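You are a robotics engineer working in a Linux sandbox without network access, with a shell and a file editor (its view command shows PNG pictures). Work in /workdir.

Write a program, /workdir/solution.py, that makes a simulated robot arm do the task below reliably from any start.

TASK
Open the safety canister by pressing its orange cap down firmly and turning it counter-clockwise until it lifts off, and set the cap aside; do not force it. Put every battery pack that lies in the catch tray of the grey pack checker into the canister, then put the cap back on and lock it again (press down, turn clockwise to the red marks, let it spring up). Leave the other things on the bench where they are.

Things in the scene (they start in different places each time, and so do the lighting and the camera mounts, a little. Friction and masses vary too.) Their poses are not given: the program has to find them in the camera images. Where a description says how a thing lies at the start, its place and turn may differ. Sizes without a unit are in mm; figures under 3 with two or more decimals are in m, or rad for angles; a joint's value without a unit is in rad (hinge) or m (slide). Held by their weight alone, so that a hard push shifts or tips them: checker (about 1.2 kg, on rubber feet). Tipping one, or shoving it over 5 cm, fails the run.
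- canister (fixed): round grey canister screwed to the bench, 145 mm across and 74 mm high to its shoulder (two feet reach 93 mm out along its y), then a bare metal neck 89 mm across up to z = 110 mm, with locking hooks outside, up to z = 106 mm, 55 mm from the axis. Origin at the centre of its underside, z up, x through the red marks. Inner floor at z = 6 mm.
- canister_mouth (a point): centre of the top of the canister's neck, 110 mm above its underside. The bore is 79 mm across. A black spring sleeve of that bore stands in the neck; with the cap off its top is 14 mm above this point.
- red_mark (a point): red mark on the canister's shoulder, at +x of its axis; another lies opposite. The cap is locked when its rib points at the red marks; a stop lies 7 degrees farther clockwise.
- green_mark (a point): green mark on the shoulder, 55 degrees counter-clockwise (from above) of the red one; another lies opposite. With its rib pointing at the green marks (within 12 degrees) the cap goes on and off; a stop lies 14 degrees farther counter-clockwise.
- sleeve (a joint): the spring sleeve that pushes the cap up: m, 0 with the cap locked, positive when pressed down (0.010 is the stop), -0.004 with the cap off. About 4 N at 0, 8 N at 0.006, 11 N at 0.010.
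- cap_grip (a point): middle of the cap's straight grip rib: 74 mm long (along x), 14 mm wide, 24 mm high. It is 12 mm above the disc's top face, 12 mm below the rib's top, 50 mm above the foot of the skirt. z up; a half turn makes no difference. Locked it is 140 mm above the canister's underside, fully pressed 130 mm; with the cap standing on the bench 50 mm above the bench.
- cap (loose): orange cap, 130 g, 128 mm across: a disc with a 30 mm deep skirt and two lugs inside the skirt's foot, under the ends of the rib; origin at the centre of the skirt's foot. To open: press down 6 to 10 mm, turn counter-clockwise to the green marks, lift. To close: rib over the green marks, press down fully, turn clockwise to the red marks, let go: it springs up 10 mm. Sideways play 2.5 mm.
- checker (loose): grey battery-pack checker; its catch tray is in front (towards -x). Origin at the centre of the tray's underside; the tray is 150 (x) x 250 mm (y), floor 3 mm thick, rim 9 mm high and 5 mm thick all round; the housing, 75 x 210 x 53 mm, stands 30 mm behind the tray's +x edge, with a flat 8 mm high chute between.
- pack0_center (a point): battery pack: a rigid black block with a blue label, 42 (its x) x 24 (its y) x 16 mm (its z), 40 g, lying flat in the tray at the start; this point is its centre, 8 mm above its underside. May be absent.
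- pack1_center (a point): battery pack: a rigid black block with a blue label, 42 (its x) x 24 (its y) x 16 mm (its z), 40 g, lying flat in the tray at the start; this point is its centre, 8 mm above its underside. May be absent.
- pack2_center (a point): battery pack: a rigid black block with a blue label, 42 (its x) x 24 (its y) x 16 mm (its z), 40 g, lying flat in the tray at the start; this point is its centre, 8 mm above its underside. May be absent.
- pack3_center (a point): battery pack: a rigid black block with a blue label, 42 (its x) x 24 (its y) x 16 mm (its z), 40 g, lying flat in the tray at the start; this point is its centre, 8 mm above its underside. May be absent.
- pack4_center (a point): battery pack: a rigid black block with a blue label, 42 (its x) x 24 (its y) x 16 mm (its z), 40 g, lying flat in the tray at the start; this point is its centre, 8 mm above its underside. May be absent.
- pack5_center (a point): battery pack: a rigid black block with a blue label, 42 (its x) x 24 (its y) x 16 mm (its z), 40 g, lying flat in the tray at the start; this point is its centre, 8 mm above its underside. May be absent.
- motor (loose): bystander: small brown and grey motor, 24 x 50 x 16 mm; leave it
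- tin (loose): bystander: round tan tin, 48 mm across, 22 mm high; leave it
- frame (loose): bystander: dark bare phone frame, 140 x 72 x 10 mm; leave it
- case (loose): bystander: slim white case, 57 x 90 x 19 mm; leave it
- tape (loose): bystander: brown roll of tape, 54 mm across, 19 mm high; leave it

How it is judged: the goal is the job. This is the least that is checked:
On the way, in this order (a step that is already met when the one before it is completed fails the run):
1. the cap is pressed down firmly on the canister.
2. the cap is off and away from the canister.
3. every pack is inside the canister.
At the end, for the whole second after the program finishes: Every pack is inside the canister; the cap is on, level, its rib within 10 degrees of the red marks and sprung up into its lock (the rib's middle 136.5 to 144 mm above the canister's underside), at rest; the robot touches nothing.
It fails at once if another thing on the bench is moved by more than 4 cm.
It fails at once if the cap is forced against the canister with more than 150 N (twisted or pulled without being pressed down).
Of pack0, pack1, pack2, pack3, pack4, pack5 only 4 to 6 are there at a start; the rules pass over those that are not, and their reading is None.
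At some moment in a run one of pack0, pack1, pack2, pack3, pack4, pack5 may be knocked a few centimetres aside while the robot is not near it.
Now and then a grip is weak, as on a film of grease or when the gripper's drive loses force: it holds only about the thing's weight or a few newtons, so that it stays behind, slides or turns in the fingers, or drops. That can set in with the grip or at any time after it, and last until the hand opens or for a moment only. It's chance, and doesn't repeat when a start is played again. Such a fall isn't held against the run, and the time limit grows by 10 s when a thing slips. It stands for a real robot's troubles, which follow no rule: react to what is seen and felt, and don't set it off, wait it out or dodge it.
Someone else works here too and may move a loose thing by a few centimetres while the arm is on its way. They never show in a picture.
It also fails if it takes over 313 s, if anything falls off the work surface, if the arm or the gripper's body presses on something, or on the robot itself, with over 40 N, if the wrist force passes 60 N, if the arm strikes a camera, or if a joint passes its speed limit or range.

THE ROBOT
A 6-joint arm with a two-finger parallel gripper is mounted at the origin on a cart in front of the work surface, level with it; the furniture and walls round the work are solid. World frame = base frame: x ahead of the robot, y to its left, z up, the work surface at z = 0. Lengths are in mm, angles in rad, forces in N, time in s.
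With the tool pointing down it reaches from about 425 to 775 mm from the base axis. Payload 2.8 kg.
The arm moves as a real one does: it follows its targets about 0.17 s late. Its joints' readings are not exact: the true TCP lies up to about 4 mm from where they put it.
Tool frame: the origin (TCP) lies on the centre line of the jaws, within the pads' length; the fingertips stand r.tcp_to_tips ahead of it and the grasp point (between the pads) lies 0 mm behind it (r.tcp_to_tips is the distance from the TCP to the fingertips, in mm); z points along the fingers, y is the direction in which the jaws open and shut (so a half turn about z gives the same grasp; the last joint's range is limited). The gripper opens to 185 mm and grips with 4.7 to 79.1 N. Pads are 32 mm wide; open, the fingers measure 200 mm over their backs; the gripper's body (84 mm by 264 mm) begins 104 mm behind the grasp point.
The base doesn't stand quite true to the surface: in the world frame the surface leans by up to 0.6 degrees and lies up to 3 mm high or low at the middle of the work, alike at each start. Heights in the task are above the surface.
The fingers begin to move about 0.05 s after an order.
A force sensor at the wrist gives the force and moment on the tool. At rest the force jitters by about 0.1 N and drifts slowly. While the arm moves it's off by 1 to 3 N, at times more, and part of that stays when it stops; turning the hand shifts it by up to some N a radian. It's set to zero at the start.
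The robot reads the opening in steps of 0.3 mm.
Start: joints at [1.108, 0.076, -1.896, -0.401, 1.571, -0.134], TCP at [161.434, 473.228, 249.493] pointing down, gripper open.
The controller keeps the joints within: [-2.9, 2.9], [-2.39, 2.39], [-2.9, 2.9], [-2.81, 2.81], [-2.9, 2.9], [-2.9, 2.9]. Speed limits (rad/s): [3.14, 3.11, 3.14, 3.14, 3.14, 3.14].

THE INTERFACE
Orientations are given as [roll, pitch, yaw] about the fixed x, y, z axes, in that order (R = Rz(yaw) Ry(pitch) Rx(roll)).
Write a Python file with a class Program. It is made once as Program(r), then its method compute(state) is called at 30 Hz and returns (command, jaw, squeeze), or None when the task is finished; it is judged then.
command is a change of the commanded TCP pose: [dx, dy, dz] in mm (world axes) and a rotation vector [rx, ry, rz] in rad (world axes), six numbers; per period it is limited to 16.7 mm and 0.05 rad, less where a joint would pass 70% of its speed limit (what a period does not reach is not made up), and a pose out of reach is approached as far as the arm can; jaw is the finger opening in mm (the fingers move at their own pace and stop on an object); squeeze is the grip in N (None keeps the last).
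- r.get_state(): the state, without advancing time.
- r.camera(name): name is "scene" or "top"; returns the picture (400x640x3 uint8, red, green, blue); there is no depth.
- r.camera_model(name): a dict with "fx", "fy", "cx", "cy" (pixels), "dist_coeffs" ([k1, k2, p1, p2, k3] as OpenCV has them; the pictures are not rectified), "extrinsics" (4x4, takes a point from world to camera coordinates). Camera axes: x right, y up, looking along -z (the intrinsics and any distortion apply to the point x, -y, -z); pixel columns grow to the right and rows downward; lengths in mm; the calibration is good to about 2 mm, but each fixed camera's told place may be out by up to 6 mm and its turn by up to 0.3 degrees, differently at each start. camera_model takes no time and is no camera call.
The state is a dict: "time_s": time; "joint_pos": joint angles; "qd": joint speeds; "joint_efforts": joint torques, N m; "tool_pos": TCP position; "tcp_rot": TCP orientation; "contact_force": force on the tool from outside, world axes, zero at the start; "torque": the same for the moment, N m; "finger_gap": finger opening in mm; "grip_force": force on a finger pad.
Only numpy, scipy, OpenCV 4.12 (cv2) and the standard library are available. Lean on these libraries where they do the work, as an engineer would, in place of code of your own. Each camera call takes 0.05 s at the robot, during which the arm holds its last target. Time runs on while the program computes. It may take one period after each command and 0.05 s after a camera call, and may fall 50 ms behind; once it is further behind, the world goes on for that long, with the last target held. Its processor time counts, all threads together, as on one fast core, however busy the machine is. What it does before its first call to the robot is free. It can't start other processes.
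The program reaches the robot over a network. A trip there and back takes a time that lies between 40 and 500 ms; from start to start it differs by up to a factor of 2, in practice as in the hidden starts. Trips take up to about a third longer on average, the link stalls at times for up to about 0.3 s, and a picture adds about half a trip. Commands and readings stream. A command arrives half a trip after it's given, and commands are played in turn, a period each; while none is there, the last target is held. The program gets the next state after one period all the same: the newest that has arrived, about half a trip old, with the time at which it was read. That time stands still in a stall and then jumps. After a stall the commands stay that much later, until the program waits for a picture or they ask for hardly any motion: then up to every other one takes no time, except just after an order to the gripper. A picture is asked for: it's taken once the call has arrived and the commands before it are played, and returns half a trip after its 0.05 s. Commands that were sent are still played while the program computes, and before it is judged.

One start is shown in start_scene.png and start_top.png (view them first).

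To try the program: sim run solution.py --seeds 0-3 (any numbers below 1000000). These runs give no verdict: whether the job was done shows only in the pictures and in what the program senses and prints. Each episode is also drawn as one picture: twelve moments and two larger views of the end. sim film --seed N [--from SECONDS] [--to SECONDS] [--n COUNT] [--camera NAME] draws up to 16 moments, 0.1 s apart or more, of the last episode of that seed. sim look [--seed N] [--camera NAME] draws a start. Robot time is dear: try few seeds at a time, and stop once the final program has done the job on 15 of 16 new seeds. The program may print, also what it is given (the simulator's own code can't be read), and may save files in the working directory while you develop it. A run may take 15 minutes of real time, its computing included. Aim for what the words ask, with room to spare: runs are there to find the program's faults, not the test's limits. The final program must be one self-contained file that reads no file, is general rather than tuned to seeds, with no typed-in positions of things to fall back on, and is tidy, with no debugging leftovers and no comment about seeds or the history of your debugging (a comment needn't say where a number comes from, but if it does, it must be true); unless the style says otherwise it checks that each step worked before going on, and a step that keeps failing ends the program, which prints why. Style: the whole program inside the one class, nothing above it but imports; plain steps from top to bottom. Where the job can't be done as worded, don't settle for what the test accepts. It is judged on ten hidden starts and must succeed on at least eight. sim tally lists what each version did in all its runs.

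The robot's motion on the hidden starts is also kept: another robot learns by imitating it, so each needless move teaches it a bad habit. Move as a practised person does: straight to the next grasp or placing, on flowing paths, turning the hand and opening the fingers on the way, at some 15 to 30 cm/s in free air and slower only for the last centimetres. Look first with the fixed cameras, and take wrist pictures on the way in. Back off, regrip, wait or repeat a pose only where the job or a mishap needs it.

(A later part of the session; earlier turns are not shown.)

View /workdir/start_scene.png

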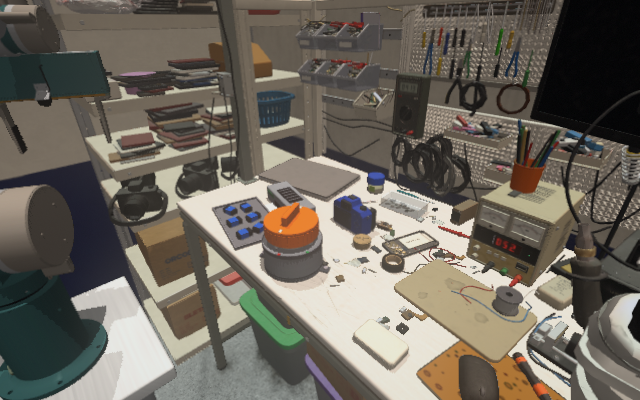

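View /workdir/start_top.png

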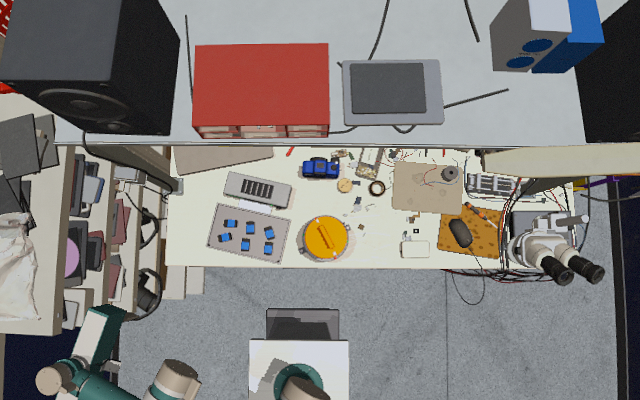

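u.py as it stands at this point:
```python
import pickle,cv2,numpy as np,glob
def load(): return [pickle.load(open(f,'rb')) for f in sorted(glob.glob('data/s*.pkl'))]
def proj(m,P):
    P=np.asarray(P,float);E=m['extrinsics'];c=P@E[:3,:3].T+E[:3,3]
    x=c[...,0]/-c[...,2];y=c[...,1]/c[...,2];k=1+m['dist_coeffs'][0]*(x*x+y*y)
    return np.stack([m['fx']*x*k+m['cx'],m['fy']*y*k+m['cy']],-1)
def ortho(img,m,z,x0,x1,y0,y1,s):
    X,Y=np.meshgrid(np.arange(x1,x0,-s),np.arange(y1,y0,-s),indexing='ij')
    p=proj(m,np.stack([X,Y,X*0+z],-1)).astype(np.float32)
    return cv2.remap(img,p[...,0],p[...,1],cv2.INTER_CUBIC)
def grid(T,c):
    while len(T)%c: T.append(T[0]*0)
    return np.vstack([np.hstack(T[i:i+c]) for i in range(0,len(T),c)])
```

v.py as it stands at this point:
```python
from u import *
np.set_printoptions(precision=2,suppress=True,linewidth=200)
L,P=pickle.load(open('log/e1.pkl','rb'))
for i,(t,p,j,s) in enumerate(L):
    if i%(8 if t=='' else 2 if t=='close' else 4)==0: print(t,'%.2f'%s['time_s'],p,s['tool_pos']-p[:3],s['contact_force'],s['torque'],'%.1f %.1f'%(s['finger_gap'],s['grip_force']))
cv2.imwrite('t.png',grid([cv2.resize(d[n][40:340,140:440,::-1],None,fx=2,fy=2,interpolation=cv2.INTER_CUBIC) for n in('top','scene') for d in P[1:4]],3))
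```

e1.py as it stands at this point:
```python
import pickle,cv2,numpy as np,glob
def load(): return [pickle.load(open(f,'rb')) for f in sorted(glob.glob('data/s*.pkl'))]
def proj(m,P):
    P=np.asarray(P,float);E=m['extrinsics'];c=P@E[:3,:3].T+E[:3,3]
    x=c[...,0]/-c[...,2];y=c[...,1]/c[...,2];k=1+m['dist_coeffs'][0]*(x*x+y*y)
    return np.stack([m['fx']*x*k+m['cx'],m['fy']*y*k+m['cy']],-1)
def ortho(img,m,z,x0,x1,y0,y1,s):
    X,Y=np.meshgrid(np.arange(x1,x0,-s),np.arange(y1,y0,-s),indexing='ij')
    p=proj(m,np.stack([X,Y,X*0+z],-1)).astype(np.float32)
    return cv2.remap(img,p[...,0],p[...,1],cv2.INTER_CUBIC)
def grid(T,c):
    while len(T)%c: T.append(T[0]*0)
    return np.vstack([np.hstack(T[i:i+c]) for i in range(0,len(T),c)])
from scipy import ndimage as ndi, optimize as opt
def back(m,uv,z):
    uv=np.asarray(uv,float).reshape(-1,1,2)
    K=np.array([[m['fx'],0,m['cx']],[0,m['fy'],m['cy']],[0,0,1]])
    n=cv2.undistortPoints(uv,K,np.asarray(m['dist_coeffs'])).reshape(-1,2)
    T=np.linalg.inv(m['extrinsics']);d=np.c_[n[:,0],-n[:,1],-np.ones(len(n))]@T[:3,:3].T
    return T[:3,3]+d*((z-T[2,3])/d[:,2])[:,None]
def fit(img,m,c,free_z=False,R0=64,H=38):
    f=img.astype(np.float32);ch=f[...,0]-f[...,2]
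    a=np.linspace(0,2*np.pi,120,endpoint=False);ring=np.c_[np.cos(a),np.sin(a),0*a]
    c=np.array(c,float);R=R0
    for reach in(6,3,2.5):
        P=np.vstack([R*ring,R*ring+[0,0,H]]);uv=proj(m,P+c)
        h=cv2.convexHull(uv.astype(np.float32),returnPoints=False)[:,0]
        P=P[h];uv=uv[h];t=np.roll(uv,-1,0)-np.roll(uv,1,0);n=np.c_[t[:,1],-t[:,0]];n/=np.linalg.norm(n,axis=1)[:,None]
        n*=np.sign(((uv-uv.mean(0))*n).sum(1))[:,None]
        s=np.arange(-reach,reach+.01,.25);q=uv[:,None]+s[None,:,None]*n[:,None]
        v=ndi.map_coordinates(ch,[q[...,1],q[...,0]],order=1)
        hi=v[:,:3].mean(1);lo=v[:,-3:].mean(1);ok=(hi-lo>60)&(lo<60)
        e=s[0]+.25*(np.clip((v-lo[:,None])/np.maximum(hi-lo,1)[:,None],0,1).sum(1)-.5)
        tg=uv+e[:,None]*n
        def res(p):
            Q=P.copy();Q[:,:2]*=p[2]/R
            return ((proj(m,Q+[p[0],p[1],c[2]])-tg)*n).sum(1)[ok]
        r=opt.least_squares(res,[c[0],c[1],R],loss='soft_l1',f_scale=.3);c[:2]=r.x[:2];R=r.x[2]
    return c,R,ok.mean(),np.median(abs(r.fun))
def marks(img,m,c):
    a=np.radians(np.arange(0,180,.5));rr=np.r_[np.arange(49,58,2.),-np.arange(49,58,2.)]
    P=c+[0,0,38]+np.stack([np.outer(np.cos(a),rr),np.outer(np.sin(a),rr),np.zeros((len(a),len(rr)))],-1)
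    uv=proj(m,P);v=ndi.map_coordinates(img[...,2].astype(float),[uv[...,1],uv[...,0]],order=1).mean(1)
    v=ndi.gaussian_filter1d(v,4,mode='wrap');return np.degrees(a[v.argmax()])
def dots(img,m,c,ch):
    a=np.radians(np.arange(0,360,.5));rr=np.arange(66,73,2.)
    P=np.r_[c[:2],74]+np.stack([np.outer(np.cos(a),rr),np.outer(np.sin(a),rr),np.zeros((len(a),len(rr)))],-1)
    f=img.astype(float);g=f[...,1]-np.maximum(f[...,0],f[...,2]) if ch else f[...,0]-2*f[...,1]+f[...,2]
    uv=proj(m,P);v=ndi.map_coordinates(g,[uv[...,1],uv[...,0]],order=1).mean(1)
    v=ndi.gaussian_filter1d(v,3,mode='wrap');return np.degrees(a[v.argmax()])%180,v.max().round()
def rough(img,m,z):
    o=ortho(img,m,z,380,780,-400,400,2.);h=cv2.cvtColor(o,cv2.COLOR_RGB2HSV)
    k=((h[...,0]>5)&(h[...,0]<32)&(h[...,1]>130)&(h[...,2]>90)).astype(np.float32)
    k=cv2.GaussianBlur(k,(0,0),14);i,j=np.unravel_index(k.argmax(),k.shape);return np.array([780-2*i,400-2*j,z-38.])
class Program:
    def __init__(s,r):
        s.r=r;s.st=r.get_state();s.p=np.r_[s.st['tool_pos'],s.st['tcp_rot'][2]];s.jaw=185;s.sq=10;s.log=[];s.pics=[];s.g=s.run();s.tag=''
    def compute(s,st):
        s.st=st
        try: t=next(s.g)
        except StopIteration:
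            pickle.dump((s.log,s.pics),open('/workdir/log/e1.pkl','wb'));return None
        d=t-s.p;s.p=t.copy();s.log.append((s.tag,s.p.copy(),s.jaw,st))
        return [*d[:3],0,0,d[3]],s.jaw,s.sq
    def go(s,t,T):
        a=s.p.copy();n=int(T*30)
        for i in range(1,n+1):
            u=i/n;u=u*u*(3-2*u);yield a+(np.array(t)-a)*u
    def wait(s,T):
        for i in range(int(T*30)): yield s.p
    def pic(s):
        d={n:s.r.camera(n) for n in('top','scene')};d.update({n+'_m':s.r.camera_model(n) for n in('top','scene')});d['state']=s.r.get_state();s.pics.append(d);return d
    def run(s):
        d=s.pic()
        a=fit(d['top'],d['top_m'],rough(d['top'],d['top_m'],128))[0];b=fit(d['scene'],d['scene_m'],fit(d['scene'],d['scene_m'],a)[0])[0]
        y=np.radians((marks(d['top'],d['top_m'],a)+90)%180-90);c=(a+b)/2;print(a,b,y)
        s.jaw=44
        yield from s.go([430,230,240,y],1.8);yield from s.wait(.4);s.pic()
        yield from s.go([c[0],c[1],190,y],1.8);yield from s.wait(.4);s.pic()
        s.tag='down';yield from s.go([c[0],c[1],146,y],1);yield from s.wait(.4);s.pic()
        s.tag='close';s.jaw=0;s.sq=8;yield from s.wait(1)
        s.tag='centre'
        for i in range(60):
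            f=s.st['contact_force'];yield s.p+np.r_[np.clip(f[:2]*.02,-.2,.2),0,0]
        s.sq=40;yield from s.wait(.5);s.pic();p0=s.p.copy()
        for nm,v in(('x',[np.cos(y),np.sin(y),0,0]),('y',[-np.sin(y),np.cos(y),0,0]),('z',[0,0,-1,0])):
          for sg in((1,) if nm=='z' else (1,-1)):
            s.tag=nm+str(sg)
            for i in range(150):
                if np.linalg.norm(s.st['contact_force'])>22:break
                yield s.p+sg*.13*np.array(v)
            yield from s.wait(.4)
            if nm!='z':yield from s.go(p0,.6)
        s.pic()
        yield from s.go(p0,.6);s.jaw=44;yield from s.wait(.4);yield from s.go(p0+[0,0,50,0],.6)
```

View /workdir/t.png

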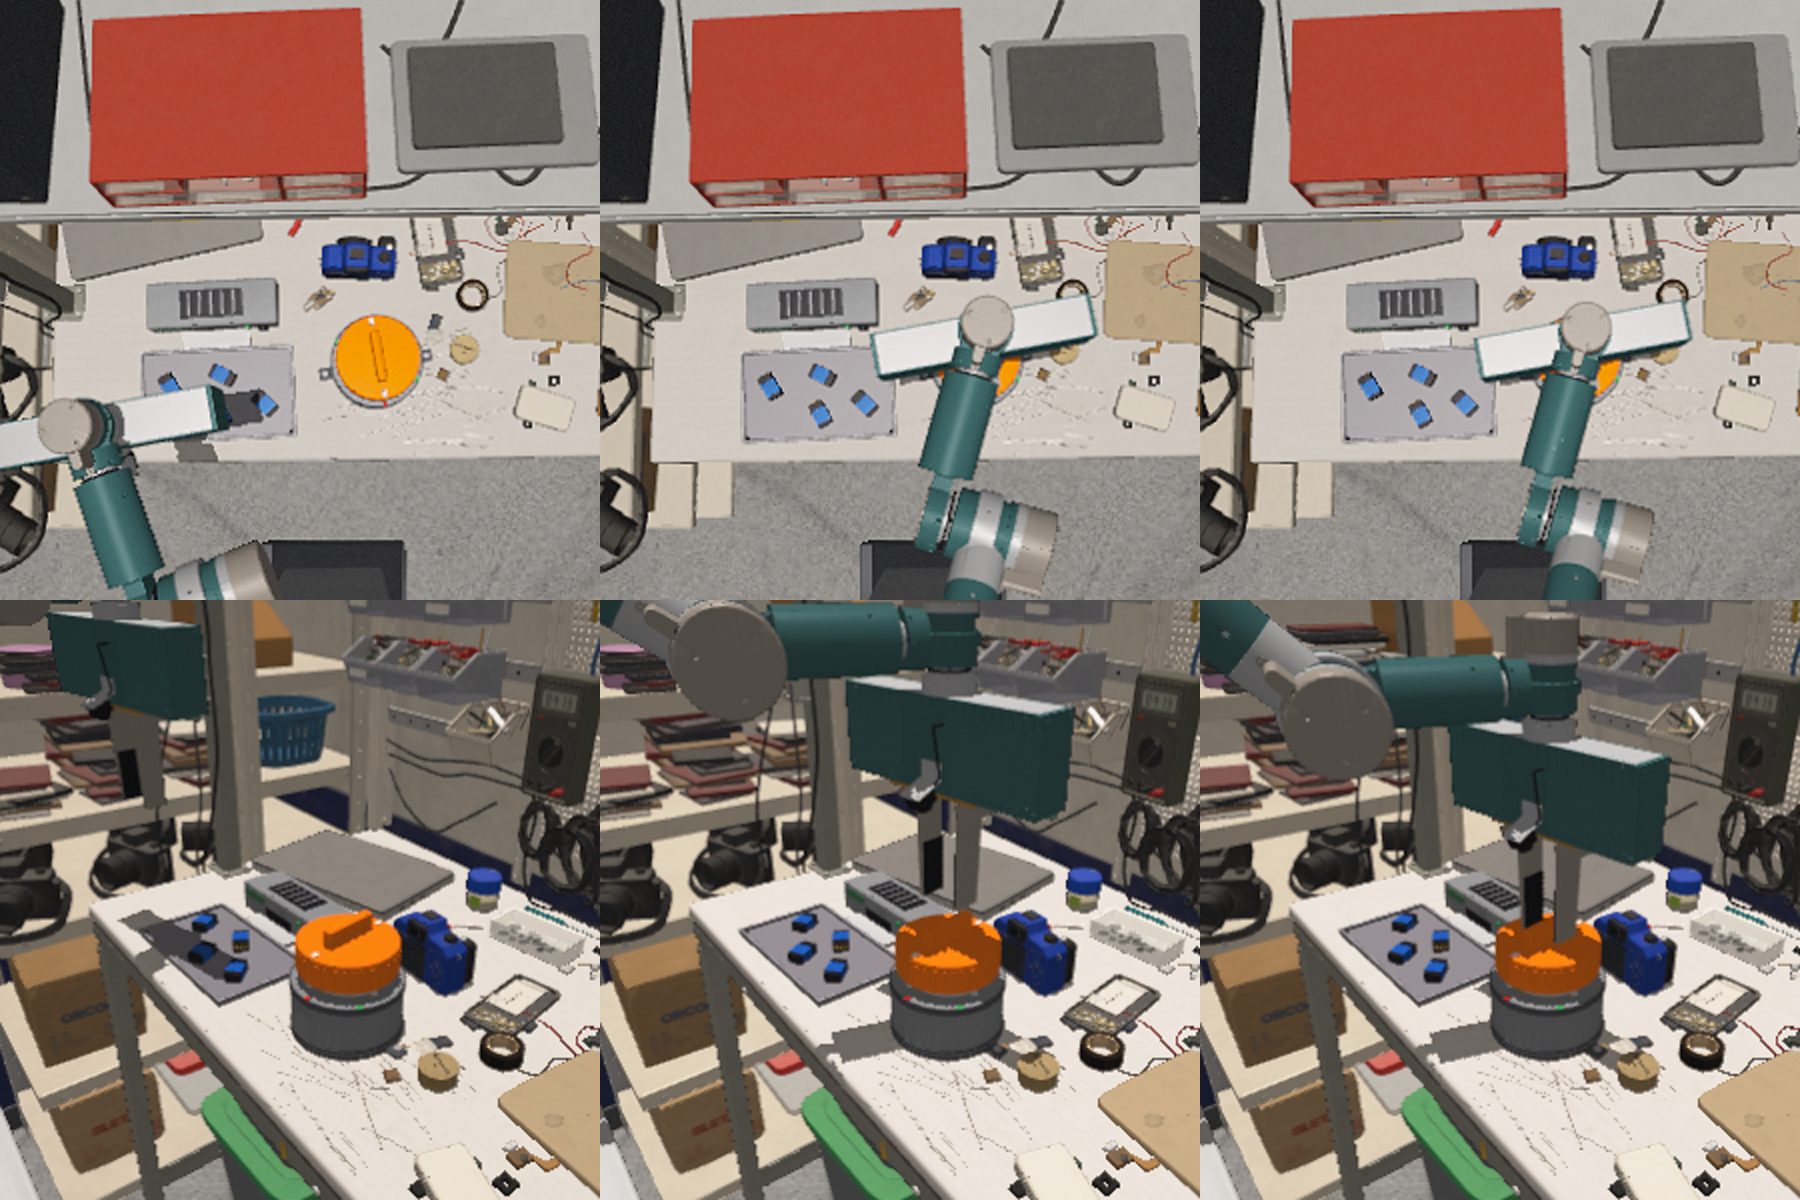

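```bash
cd /workdir; cat > v.py <<'E'
from u import *
from scipy.spatial.transform import Rotation as Ro
L,P=pickle.load(open('log/e1.pkl','rb'))
T=[];S=[]
for d in P[:5]:
    st=d['state'];R=Ro.from_euler('xyz',st['tcp_rot']).as_matrix();p=st['tool_pos']
    A,B=np.meshgrid(np.arange(-60,60,.33),np.arange(-160,160,.33),indexing='ij')
    Q=p+np.stack([A,B,A*0-192],-1)@R.T;uv=proj(d['top_m'],Q).astype(np.float32)
    o=cv2.remap(d['top'],uv[...,0],uv[...,1],cv2.INTER_NEAREST)[...,::-1].copy()
    for a in(-25,0,25):cv2.line(o,(0,int((a+60)*3)),(40,int((a+60)*3)),(0,0,255))
    for b in(-132,0,132):cv2.line(o,(int((b+160)*3),0),(int((b+160)*3),40),(0,0,255))
    T.append(o)
    if len(T) in(3,5):
        o=cv2.resize(d['scene'][...,::-1],None,fx=5,fy=5,interpolation=cv2.INTER_CUBIC)
        for z in(-104,-192):
            q=((proj(d['scene_m'],p+np.array([[x,y,z] for x,y in((-28,-132),(-28,132),(28,132),(28,-132))])@R.T)+.5)*5).astype(np.int32);cv2.polylines(o,[q],True,(0,0,255))
        for sg in(1,-1):
            q=((proj(d['scene_m'],p+np.array([[x,sg*(st['finger_gap']/2+7.5),z] for x,z in((-16,11),(16,11),(16,-104),(-16,-104))])@R.T)+.5)*5).astype(np.int32);cv2.polylines(o,[q],True,(0,255,0))
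        S.append(o[300:1250,1150:2000])
cv2.imwrite('t.png',grid(T,2));cv2.imwrite('s.png',grid(S,2))
for d in P: print(d['state']['tool_pos'],d['state']['joint_pos'])
E
python3 v.py
```

View /workdir/t.png

View /workdir/s.png

```text
[161.21609191 472.80488422 248.70562447] [ 1.10800498  0.07674896 -1.8964652  -0.40047616  1.57081439 -0.13399918]
[429.95807362 230.61239727 240.77588108] [ 0.35491897  0.05393475 -1.95427414 -0.43733379  1.57080669  0.18855105]
[534.40068634 -91.27098555 190.86259696] [-0.29273223  0.2658933  -1.8985859  -0.59377929  1.570809   -0.45901379]
[534.52006158 -91.59573883 147.07312134] [-0.29323999  0.34675397 -1.97948788 -0.75602062  1.57079702 -0.45903255]
[535.23194235 -92.05975969 146.55627271] [-0.2936727   0.34963335 -1.97665721 -0.75536566  1.57077759 -0.45945645]
[537.43934889 -94.93866981 136.68076768] [-0.29832018  0.37516871 -1.99179916 -0.8029653   1.57227076 -0.46319718]
```

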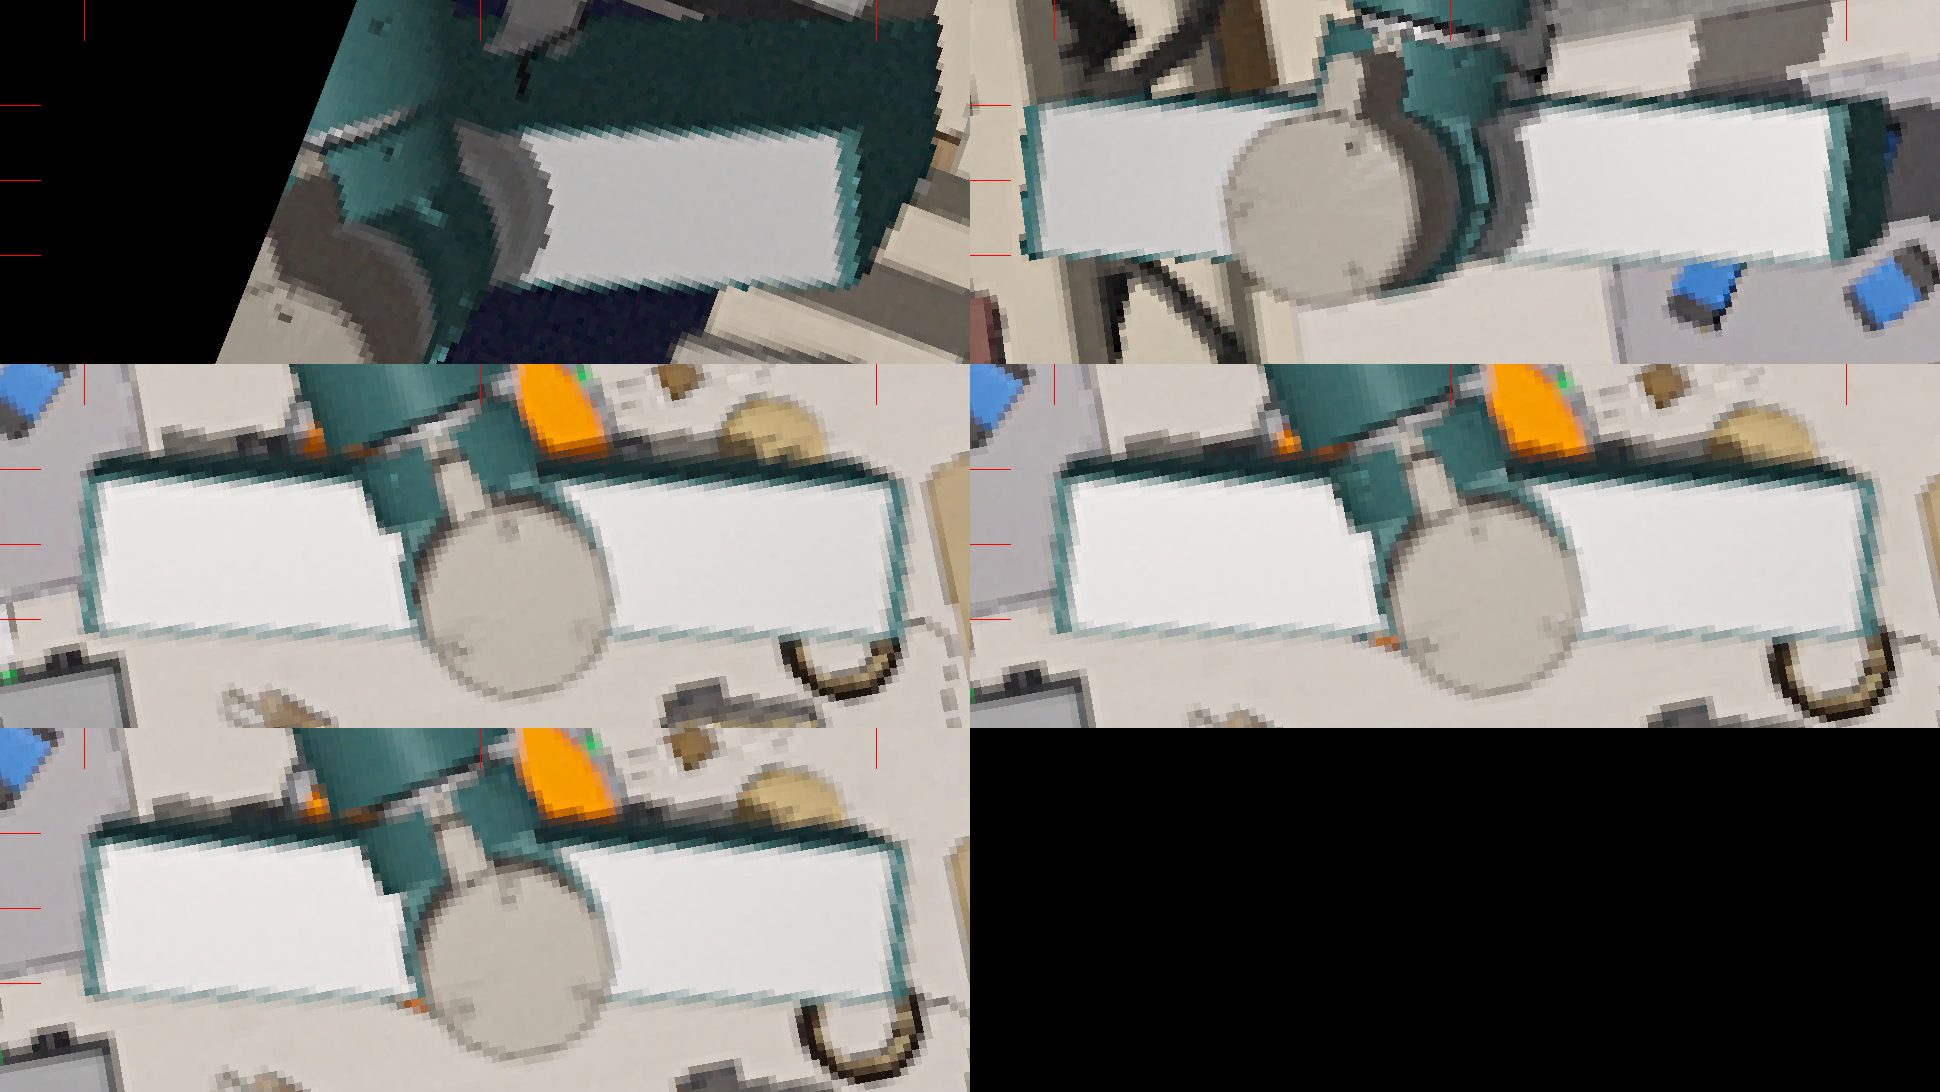

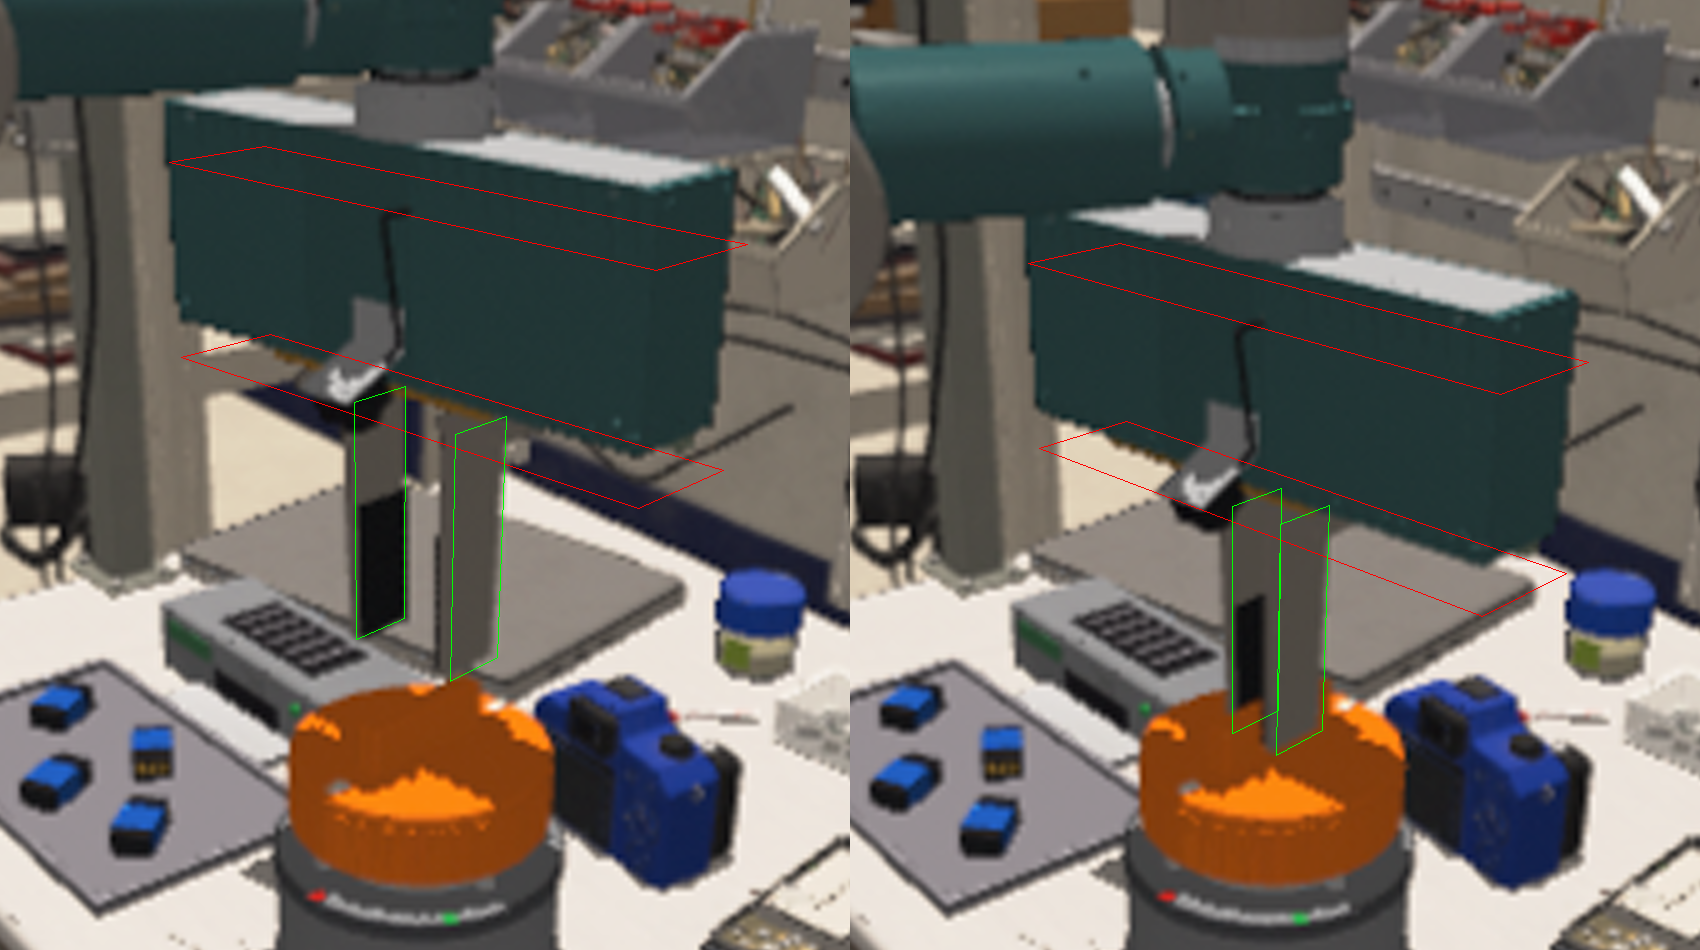

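```bash
cd /workdir; python3 - <<'E'
s=open('e1.py').read()
s=s[:s.index("        s.jaw=44\n")]+'''        s.jaw=50
        yield from s.go([400,260,230,y],1.4)
        yield from s.go([c[0],c[1],190,y],1.6)
        yield from s.go([c[0],c[1],152,y],.5);yield from s.wait(.4);s.pic()
        def touch(v,F,step=.3):
            v=np.array(v,float);f0=s.st['contact_force'].copy();rec=[]
            for i in range(200):
                f=-(s.st['contact_force']-f0)@v[:3];rec.append((s.st['tool_pos']@v[:3],f))
                if f>F:break
                yield s.p+step*v
            p=s.st['tool_pos'].copy();yield s.p-step*8*v;return p
        s.tag='press';print('stop',(yield from touch([0,0,-1,0],17)))
        yield from s.go([c[0],c[1],170,y],.5)
        s.jaw=150;yield from s.wait(.5)
        # closed-in fingers feel the canister's body from both sides, twice
        s.jaw=170;yield from s.wait(.2);mid=[]
        for yy in (0.,np.pi/2):
            yield from s.go([c[0],c[1],175,yy],1.3);yield from s.go([c[0],c[1],112,yy],.6);s.jaw=140;yield from s.wait(.4)
            v=np.array([np.sin(yy),-np.cos(yy),0,0]);p0=s.p.copy()
            a1=yield from touch(v,9);yield from s.go(p0,.4);yield from s.wait(.4)
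            a2=yield from touch(-v,9);yield from s.go(p0,.4)
            print('mid',(a1+a2)/2,(a1-a2));s.jaw=170
            yield from s.go([c[0],c[1],175,yy],.5)
        s.jaw=0;yield from s.wait(.4);s.pic()
        for q in ([410,-270],[410,400],[560,400]):
            if q[0]<500:
                yield from s.go([470,s.p[1]*.5+q[1]*.5,175,0],1.4)
                yield from s.go([*q,175,0],1.4)
            else: q=[520,385];yield from s.go([*q,40,0],.8)
            yield from s.go([*q,19,0],.9);yield from s.wait(.4)
            print('bench',(yield from touch([0,0,-1,0],5,.2)));yield from s.go([*q,175 if q[1]<0 else 40,0],.8)
'''
s=s.replace("'/workdir/log/e1.pkl'","'/workdir/log/e2_%d.pkl'%len(glob.glob('/workdir/log/e2_*'))")
open('e2.py','w').write(s)
E
sim run e2.py --seeds 1-3
```

```text
seed 1: stopped at 33.60 s: the arm or the gripper's body pressed on something with over 40 N (gripper body/arm wrist3 on rack_load_mid_c1) (33.6 s)
  peaks (forces smoothed over 0.04 s; joint_speed as a share of its limit): {'wrist_N': 43.12, 'joint_speed': 0.48}
  printed:
    [ 498.67996681 -161.27171433   90.        ] [ 504.24291891 -170.49677104   90.        ] 0.619591884457987
    stop [ 502.60945032 -165.86877551  128.82484999]
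    mid [ 501.90625096 -170.5429768   112.91056214] [  0.22086316 -20.4687104   -0.86837807]
    mid [ 502.02158665 -165.49137476  112.74537207] [20.33826229 -0.29311791 -1.07056162]
    bench [ 410.1173748  -269.76545557   10.58253951]
seed 2: stopped at 33.88 s: the arm or the gripper's body pressed on something with over 40 N (gripper body/arm wrist3 on rack_load_mid_c1) (33.88 s)
  peaks (forces smoothed over 0.04 s; joint_speed as a share of its limit): {'wrist_N': 43.9, 'joint_speed': 0.47}
  printed:
    [ 470.99847884 -105.50411158   90.        ] [ 463.32297682 -102.59035011   90.        ] -0.5934119456780721
    stop [ 468.30689588 -103.94695947  129.15439565]
    mid [ 467.6015502  -108.12611479  112.97495053] [  0.09371511 -19.47884837  -0.69721992]
    mid [ 464.79008398 -103.89238209  112.66069252] [19.3183913  -0.80090659 -0.7062146 ]
    bench [ 410.33534639 -269.67363693   10.61926479]
seed 3: stopped at 32.81 s: the arm or the gripper's body pressed on something with over 40 N (gripper body/arm wrist3 on rack_load_mid_c1) (32.81 s)
  peaks (forces smoothed over 0.04 s; joint_speed as a share of its limit): {'wrist_N': 44.92, 'joint_speed': 0.48}
  printed:
    [535.37317627 -94.38507249  90.        ] [533.03302716 -89.5781092   90.        ] 0.16580627893946132
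    stop [535.50044224 -91.81925056 128.88943559]
    mid [534.30713434 -92.20744091 112.55264938] [  0.04029313 -18.38697552  -0.54840258]
    mid [533.5840834  -91.71418959 112.56587902] [18.27160857 -0.41008516 -0.78515561]
    bench [ 410.18450572 -269.66082107   10.60371323]
seed 1 drawn, picture: /workdir/pics/film_18_1.png
seed 2 drawn, picture: /workdir/pics/film_18_2.png
seed 3 drawn, picture: /workdir/pics/film_18_3.png
3 run
```

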